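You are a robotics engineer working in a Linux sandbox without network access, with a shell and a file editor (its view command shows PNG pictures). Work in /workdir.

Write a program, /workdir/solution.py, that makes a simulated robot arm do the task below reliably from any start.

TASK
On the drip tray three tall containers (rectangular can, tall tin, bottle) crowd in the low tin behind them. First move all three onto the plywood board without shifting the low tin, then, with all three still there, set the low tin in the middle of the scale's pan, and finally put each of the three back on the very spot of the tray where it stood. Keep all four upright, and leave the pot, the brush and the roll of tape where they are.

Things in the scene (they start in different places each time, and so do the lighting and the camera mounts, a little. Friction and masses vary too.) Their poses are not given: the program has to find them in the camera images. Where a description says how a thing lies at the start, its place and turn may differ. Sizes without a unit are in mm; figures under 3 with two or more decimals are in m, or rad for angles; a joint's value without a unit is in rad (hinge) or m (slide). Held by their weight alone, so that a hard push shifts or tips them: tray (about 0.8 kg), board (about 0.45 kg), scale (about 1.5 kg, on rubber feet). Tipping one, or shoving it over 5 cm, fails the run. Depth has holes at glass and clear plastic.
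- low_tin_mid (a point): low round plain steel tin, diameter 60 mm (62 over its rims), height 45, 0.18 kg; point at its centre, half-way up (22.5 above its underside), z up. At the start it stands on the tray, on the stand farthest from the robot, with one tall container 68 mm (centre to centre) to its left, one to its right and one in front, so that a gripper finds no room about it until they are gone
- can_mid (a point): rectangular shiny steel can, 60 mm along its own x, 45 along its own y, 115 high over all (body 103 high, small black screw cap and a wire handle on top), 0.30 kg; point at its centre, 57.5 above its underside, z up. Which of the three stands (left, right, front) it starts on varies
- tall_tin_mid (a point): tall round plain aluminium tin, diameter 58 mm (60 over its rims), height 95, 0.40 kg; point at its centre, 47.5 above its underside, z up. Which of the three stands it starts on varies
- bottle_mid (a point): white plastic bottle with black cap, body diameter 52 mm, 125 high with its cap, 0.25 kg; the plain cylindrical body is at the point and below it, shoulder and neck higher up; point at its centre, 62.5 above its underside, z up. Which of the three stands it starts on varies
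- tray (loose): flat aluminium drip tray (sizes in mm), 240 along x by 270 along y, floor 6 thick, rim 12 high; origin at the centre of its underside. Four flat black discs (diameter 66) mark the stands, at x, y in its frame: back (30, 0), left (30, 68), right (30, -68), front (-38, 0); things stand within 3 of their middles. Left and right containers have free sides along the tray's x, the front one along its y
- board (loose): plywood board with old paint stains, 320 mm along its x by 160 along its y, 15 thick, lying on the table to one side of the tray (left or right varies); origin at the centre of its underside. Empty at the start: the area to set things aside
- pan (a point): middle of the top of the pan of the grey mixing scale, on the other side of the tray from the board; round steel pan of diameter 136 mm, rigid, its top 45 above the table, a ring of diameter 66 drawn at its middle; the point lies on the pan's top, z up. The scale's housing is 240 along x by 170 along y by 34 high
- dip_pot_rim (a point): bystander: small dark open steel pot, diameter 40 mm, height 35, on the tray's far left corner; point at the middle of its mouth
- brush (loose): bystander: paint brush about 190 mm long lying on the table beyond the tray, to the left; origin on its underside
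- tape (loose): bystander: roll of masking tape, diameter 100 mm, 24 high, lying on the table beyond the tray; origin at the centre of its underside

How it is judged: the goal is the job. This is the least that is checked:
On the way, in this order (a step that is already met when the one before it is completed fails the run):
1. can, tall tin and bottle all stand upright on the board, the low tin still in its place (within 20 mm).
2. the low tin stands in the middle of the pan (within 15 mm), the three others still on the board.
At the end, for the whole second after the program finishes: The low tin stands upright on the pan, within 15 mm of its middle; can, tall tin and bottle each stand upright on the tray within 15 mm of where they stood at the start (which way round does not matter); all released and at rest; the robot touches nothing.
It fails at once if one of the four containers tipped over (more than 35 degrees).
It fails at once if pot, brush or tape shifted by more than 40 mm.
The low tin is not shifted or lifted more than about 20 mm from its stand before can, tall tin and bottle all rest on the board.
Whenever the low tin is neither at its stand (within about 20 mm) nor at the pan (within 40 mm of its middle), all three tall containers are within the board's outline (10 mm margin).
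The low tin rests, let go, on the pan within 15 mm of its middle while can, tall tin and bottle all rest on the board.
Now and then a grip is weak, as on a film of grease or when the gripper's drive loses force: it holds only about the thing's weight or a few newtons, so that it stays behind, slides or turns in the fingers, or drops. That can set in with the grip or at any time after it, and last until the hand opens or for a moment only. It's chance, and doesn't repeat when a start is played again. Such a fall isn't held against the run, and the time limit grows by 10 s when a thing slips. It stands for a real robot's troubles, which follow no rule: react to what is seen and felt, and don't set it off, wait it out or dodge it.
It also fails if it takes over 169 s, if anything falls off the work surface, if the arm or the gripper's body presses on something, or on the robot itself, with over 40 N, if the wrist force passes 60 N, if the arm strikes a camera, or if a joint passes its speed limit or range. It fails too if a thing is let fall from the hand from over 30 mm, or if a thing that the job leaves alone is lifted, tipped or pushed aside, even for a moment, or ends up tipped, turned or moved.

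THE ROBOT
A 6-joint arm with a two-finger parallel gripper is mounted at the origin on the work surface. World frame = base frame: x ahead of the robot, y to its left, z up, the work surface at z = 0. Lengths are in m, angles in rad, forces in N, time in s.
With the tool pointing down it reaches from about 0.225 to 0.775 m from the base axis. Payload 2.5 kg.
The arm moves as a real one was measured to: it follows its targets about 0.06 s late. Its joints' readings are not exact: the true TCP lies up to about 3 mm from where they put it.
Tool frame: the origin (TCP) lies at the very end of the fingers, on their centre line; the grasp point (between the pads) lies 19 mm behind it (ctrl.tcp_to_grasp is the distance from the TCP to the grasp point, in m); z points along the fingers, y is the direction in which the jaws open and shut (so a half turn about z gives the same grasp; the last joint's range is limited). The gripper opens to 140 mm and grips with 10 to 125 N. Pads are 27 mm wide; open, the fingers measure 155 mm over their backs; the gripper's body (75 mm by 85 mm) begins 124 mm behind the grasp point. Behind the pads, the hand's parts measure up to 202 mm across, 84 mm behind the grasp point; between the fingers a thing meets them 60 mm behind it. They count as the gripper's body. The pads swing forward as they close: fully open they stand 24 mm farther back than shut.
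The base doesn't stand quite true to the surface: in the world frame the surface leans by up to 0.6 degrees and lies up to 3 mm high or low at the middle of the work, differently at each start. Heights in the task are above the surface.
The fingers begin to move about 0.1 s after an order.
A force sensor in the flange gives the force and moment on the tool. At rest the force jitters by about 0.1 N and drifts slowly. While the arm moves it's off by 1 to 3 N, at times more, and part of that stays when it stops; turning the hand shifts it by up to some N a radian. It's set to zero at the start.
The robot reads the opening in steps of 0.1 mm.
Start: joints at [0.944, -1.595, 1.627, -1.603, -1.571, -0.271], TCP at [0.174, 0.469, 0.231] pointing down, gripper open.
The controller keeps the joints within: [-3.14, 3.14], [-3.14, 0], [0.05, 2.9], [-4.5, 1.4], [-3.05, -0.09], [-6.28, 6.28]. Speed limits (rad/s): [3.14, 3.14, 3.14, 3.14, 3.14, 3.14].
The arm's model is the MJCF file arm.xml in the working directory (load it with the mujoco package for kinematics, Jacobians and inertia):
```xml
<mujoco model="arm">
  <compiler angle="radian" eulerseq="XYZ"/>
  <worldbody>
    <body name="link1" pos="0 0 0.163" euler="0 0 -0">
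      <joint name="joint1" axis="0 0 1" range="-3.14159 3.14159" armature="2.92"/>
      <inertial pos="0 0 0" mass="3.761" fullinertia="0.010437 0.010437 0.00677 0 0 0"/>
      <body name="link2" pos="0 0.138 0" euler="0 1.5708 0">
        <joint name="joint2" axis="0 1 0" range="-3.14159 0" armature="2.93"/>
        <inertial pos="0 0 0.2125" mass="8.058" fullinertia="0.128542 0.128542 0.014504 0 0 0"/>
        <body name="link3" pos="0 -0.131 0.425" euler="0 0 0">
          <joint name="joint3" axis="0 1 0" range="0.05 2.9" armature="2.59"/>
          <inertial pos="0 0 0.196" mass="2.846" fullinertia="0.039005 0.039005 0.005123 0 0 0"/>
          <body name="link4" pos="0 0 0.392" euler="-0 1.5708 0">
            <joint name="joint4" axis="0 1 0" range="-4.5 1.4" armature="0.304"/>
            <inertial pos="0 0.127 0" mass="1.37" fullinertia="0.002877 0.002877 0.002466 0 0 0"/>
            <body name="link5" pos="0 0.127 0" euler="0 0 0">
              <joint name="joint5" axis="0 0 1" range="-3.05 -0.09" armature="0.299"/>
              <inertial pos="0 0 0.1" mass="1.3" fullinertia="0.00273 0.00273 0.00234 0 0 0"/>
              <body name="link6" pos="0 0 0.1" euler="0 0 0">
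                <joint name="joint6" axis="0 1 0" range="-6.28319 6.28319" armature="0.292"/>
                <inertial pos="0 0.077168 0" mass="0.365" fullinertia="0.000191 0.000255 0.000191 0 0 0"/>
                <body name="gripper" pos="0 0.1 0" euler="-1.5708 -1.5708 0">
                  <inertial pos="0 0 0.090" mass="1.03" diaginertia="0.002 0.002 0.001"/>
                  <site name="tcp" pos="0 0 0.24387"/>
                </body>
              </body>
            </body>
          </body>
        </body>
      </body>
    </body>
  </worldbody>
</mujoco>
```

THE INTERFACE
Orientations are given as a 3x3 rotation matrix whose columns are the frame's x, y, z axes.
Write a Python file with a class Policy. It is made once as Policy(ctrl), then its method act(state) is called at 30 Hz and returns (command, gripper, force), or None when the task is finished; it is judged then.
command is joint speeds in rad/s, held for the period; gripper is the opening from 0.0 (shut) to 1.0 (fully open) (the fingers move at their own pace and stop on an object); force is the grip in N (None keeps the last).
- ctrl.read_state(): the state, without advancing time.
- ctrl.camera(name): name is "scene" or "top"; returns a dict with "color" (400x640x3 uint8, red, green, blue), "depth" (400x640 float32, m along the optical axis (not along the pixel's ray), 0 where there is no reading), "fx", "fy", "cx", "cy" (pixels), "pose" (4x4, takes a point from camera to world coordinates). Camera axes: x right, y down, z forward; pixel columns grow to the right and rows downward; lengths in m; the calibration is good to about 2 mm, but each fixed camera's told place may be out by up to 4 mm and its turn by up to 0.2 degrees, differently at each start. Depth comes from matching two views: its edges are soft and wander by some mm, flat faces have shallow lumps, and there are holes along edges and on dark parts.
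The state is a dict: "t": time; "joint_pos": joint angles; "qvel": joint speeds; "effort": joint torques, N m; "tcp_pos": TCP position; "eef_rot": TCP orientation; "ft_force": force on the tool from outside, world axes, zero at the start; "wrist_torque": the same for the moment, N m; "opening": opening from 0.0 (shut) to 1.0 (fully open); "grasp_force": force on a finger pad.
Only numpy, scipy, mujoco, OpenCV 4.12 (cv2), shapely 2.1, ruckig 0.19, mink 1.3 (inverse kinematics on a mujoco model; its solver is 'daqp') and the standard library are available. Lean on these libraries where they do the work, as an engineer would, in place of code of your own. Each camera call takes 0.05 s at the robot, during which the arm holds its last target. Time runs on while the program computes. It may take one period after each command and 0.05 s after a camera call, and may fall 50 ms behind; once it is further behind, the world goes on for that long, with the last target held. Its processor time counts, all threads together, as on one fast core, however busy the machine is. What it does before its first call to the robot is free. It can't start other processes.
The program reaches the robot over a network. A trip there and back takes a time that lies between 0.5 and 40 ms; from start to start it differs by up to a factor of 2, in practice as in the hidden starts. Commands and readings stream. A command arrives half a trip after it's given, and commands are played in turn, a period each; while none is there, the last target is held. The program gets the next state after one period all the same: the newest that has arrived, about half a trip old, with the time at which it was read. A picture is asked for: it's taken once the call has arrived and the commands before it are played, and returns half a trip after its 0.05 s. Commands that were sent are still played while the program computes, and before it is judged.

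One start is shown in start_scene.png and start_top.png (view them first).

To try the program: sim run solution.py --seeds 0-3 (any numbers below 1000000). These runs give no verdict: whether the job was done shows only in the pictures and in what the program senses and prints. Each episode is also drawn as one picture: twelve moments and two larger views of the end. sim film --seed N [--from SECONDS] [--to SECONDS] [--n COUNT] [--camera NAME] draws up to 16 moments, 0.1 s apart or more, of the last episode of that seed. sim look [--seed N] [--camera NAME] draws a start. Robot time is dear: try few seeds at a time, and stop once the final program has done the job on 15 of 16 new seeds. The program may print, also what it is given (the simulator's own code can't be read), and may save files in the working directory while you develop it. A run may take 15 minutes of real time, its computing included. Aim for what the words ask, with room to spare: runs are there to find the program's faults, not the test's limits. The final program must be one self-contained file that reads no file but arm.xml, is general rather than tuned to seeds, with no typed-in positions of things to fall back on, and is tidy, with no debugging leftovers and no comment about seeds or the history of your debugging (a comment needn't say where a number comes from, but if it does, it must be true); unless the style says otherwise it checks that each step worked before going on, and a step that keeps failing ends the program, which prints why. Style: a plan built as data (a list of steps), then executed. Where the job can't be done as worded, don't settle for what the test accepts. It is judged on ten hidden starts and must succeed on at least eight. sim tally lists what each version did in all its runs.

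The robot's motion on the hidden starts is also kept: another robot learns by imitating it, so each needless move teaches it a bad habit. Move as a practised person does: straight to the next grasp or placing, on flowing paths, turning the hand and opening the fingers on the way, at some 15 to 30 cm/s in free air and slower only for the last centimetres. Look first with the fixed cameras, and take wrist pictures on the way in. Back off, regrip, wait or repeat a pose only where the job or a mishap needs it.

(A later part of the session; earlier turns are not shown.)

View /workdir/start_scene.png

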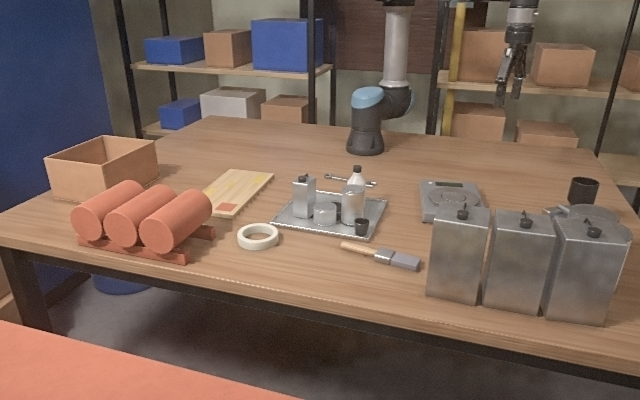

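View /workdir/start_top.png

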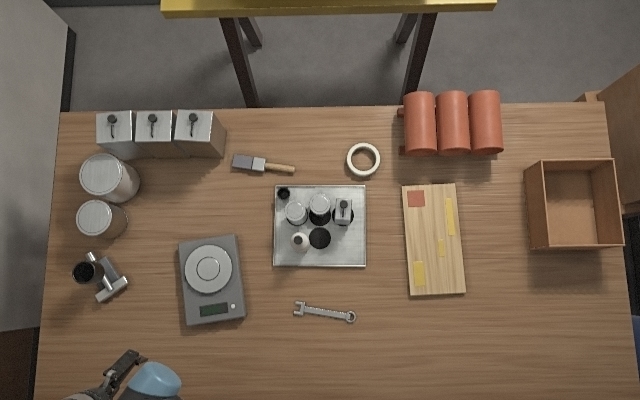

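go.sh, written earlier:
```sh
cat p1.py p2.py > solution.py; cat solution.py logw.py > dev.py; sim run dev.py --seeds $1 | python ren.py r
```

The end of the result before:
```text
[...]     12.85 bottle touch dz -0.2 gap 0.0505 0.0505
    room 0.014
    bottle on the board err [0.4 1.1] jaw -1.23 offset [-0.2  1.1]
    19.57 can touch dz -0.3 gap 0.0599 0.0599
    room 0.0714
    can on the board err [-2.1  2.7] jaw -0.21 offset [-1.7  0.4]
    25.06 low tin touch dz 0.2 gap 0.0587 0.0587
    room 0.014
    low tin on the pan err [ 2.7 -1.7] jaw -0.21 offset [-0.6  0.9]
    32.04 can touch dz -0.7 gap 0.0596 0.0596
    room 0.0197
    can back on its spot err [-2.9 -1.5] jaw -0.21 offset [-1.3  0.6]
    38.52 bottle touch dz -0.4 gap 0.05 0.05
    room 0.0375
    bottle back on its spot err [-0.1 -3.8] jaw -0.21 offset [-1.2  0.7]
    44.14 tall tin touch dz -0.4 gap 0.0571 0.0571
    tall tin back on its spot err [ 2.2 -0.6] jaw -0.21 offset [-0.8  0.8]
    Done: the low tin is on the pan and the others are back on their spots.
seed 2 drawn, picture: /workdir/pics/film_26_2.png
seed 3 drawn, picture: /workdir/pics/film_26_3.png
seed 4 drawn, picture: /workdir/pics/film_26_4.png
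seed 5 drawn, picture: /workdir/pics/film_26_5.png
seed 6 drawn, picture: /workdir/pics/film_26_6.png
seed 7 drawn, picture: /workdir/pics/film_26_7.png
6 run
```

View /workdir/pics/film_26_7.png

```bash
cd /workdir; bash go.sh 8-15 | grep -v -e room -e drawn | cut -c1-150; sim tally
```

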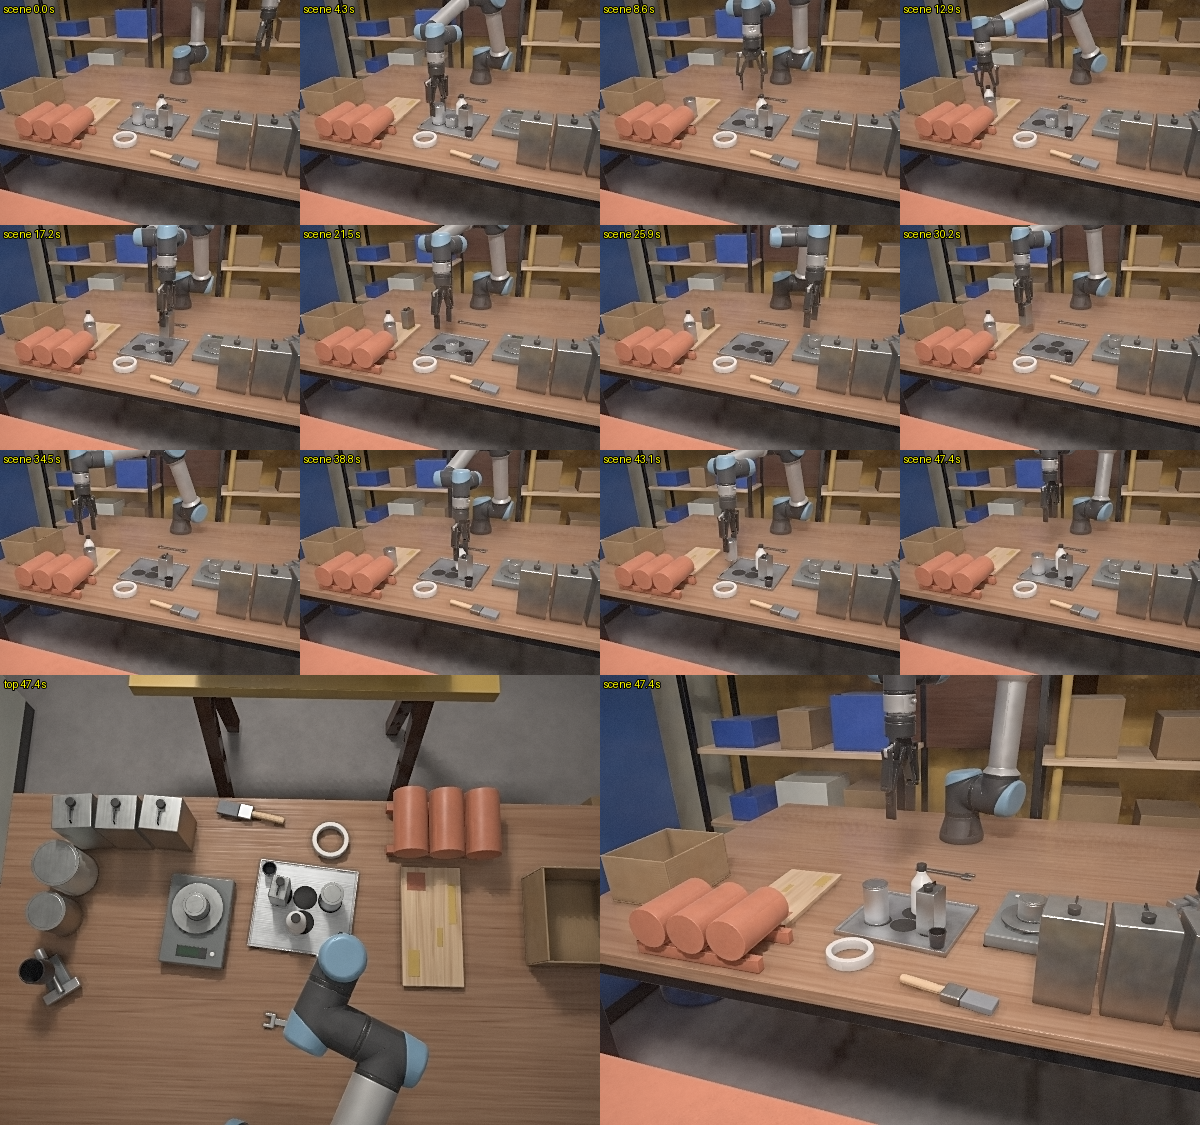

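```text
seed 8: ran (45.52 s, 0.47 s of it while the program computed)
  peaks (forces smoothed over 0.04 s; joint_speed as a share of its limit): {'wrist_N': 19.45, 'joint_speed': 0.29}
  printed:
    6.04 can touch dz -0.6 gap 0.0596 0.0596
    can on the board err [2.5 1.5] jaw 0.08 offset [2.4 0.2]
    11.86 bottle touch dz -0.7 gap 0.05 0.05
    bottle on the board err [ 0.3 -0.4] jaw 0.08 offset [2.5 0.2]
    18.01 tall tin touch dz -0.2 gap 0.0571 0.0571
    tall tin on the board err [1.  1.1] jaw 0.08 offset [2.9 0.2]
    23.73 low tin touch dz 0.2 gap 0.0587 0.0587
    low tin on the pan err [-2.7  0.7] jaw 0.08 offset [2.2 0.2]
    30.65 tall tin touch dz -0.4 gap 0.0571 0.0571
    tall tin back on its spot err [-0.6 -1.2] jaw 0.08 offset [2.1 0.2]
    36.7 bottle touch dz -0.9 gap 0.05 0.05
    bottle back on its spot err [1.1 0.9] jaw 0.08 offset [2.3 0.2]
    42.18 can touch dz -0.7 gap 0.0596 0.0596
    can back on its spot err [ 0.3 -1.4] jaw 0.08 offset [2.3 0.2]
    Done: the low tin is on the pan and the others are back on their spots.
seed 9: ran (46.13 s, 0.51 s of it while the program computed)
  peaks (forces smoothed over 0.04 s; joint_speed as a share of its limit): {'wrist_N': 12.04, 'joint_speed': 0.38}
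  printed:
    6.84 can touch dz -0.6 gap 0.0596 0.0596
    can on the board err [3.9 0.1] jaw 0.0 offset [3.5 0. ]
    12.46 bottle touch dz -0.2 gap 0.0503 0.0502
    bottle on the board err [-1.3  2.4] jaw -0.7 offset [3.2 2.9]
    18.84 tall tin touch dz -0.2 gap 0.0571 0.0571
    tall tin on the board err [ 2.3 -0.1] jaw -0.26 offset [4.1 3. ]
    24.36 low tin touch dz 0.2 gap 0.0587 0.0587
    low tin on the pan err [ 2.6 -1.6] jaw -0.26 offset [4.9 3.1]
    31.27 tall tin touch dz -0.9 gap 0.0571 0.0571
    tall tin back on its spot err [ 1.7 -1.7] jaw -0.35 offset [5.2 2.7]
    37.36 bottle touch dz -0.4 gap 0.0503 0.0503
    bottle back on its spot err [ 0.3 -3.1] jaw -0.35 offset [5.4 2.5]
    42.78 can touch dz -0.7 gap 0.046 0.046
    can back on its spot err [ 1.5 -2.2] jaw -1.57 offset [4.9 0.9]
    Done: the low tin is on the pan and the others are back on their spots.
seed 10: ran (46.66 s, 0.47 s of it while the program computed)
  peaks (forces smoothed over 0.04 s; joint_speed as a share of its limit): {'wrist_N': 17.55, 'joint_speed': 0.43}
  printed:
    6.63 tall tin touch dz -1.2 gap 0.0571 0.0571
    tall tin on the board err [ 3.5 -1.6] jaw -0.44 offset [ 3.1 -1.5]
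    12.52 can touch dz -1.3 gap 0.0451 0.0451
    can on the board err [-0.2 -0.1] jaw -1.78 offset [ 3.1 -1.6]
    19.27 bottle touch dz -1.7 gap 0.0505 0.0505
    bottle on the board err [ 1.3 -0.4] jaw -0.56 offset [ 3.7 -1.8]
    24.82 low tin touch dz 0.7 gap 0.0587 0.0587
    low tin on the pan err [-3.1  1.9] jaw -0.56 offset [ 2.6 -1.4]
    31.77 bottle touch dz 0.6 gap 0.0505 0.0503
    bottle back on its spot err [-1.7  0.6] jaw -0.56 offset [ 2.2 -1.2]
    38.12 can touch dz 0.1 gap 0.0602 0.06
    can back on its spot err [-1.6  0.3] jaw -0.21 offset [ 1.7 -1.5]
    43.41 tall tin touch dz 0.1 gap 0.0571 0.0571
    tall tin back on its spot err [0.1 0. ] jaw -0.47 offset [ 1.7 -1.5]
    Done: the low tin is on the pan and the others are back on their spots.
seed 11: ran (46.63 s, 0.52 s of it while the program computed)
  peaks (forces smoothed over 0.04 s; joint_speed as a share of its limit): {'wrist_N': 11.43, 'joint_speed': 0.35}
  printed:
    6.88 can touch dz -0.6 gap 0.0596 0.0596
    can on the board err [-2.2  0. ] jaw -0.17 offset [-1.9  0.3]
    12.69 tall tin touch dz -0.2 gap 0.0571 0.057
    tall tin on the board err [ 0.6 -1.2] jaw -0.95 offset [-2.  -1.1]
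    19.14 bottle touch dz -0.7 gap 0.0503 0.0502
    bottle on the board err [-1.9  0.1] jaw -0.17 offset [-3.  -1.7]
    24.59 low tin touch dz 0.2 gap 0.0586 0.0586
    low tin on the pan err [0.3 1.2] jaw -0.17 offset [-3.  -1.7]
    31.45 bottle touch dz 0.1 gap 0.0502 0.0502
    bottle back on its spot err [-0.1  0.6] jaw -0.17 offset [-3.  -1.7]
    37.77 tall tin touch dz -0.4 gap 0.057 0.057
    tall tin back on its spot err [ 0.4 -0.7] jaw -0.17 offset [-2.9 -1.6]
    43.28 can touch dz -0.7 gap 0.0595 0.0595
    can back on its spot err [ 0.2 -0.5] jaw -0.17 offset [-2.9 -1.6]
    Done: the low tin is on the pan and the others are back on their spots.
seed 12: ran (46.67 s, 0.48 s of it while the program computed)
  peaks (forces smoothed over 0.04 s; joint_speed as a share of its limit): {'wrist_N': 17.69, 'joint_speed': 0.4}
  printed:
    6.32 bottle touch dz 0.3 gap 0.0503 0.0503
    bottle on the board err [-1.8  1.8] jaw -0.36 offset [-2.   0.7]
    12.2 tall tin touch dz 0.8 gap 0.0571 0.0571
    tall tin on the board err [-0.9 -1. ] jaw -1.23 offset [-2.1  0.1]
    18.65 can touch dz 0.2 gap 0.0596 0.0596
    can on the board err [1.1 0.6] jaw -0.12 offset [-1.6  0.4]
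    24.2 low tin touch dz -0.8 gap 0.0587 0.0587
    low tin on the pan err [ 5.3 -0.3] jaw -0.12 offset [0.4 1.4]
    31.16 can touch dz -1.7 gap 0.0603 0.0603
    can back on its spot err [ 0.1 -1.2] jaw -0.13 offset [0.5 1.4]
    37.59 tall tin touch dz -1.4 gap 0.0571 0.0571
    tall tin back on its spot err [ 3.1 -0.2] jaw -0.13 offset [1.2 1.7]
    43.24 bottle touch dz -0.9 gap 0.0502 0.05
    bottle back on its spot err [-0.4 -2.2] jaw -0.13 offset [1.2 1.7]
    Done: the low tin is on the pan and the others are back on their spots.
seed 13: ran (47.04 s, 0.49 s of it while the program computed)
  peaks (forces smoothed over 0.04 s; joint_speed as a share of its limit): {'wrist_N': 22.33, 'joint_speed': 0.4}
  printed:
    6.38 can touch dz -0.6 gap 0.0596 0.0596
    can on the board err [2.8 1.5] jaw -0.0 offset [ 2.5 -0. ]
    12.22 bottle touch dz -0.7 gap 0.0505 0.0503
    bottle on the board err [-0.1 -0.9] jaw -0.7 offset [ 2.6 -0.6]
    18.98 tall tin touch dz -0.7 gap 0.0571 0.0571
    tall tin on the board err [ 0.1 -2. ] jaw -0.52 offset [ 2.8 -1. ]
    24.73 low tin touch dz 0.2 gap 0.0587 0.0587
    low tin on the pan err [1.3 0.5] jaw -0.52 offset [ 2.9 -1.3]
    31.98 tall tin touch dz -0.4 gap 0.0571 0.0571
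    tall tin back on its spot err [1.8 0.6] jaw -0.52 offset [ 3.  -1.6]
    38.26 bottle touch dz -0.4 gap 0.05 0.05
    bottle back on its spot err [ 1.  -0.2] jaw -0.52 offset [ 3.1 -1.8]
    43.75 can touch dz -0.2 gap 0.0596 0.0596
    can back on its spot err [ 1.6 -1.3] jaw -0.0 offset [ 3.8 -0.8]
    Done: the low tin is on the pan and the others are back on their spots.
seed 14: ran (45.95 s, 0.5 s of it while the program computed)
  peaks (forces smoothed over 0.04 s; joint_speed as a share of its limit): {'wrist_N': 11.81, 'joint_speed': 0.29}
  printed:
    6.23 can touch dz -0.1 gap 0.0599 0.0599
    can on the board err [-3.8 -0.4] jaw 0.17 offset [-3.4 -0.6]
    12.15 bottle touch dz 0.3 gap 0.0503 0.0503
    bottle on the board err [ 0.4 -0.3] jaw -0.27 offset [-3.2 -1.1]
    18.53 tall tin touch dz 0.2 gap 0.0571 0.0571
    tall tin on the board err [2.5 0.8] jaw 0.08 offset [-2.4 -0. ]
    24.02 low tin touch dz -0.8 gap 0.0587 0.0587
    low tin on the pan err [ 2.8 -0.4] jaw 0.08 offset [-1.7  0.8]
    30.83 tall tin touch dz -0.4 gap 0.0571 0.0571
    tall tin back on its spot err [ 1.  -0.3] jaw 0.08 offset [-1.5  1. ]
    37.09 bottle touch dz -0.9 gap 0.0503 0.0503
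    bottle back on its spot err [-0.7  0.1] jaw 0.08 offset [-1.6  0.9]
    42.61 can touch dz -0.7 gap 0.06 0.06
    can back on its spot err [-2.6 -0.8] jaw 0.17 offset [-1.9 -0.4]
    Done: the low tin is on the pan and the others are back on their spots.
seed 15: ran (46.88 s, 0.49 s of it while the program computed)
  peaks (forces smoothed over 0.04 s; joint_speed as a share of its limit): {'wrist_N': 15.92, 'joint_speed': 0.58}
  printed:
    6.32 bottle touch dz 0.3 gap 0.0499 0.0499
    bottle on the board err [-1.1  1.4] jaw -0.27 offset [-1.2  0.3]
    12.4 can touch dz 0.7 gap 0.0449 0.0449
    can on the board err [-1.5  0.5] jaw -1.74 offset [-1.2  0.5]
    18.88 tall tin touch dz -0.2 gap 0.0571 0.0571
    tall tin on the board err [ 1.6 -2.6] jaw -0.52 offset [-0. -0.]
    24.47 low tin touch dz -0.8 gap 0.0586 0.0586
    low tin on the pan err [0.2 0.6] jaw -0.52 offset [-0.1 -0. ]
    31.36 tall tin touch dz -0.9 gap 0.0571 0.0571
    tall tin back on its spot err [0.5 1.5] jaw -1.13 offset [-0.   0.4]
    37.77 can touch dz -1.2 gap 0.0448 0.0448
    can back on its spot err [0.7 1.5] jaw -1.74 offset [0.3 1. ]
    43.52 bottle touch dz -0.9 gap 0.05 0.05
    bottle back on its spot err [1.1 0.2] jaw -1.74 offset [0.4 1.1]
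    Done: the low tin is on the pan and the others are back on their spots.
8 run
version 1, grab.py: 4 runs, on seeds 0-3; peak wrist force 0 N, highest fall 0 mm, largest shift of a thing to be left alone 0 mm
version 2, grab.py: 14 runs, on seeds 4-17; peak wrist force 0 N, highest fall 0 mm, largest shift of a thing to be left alone 0 mm
version 3, dev.py: 2 runs, on seeds 0-1; peak wrist force 16 N, highest fall 0 mm, largest shift of a thing to be left alone 284 mm
version 4, dev.py: 14 runs, on seeds 2-15; peak wrist force 22 N, highest fall 0 mm, largest shift of a thing to be left alone 4 mm
The program as it stands hasn't run.
```

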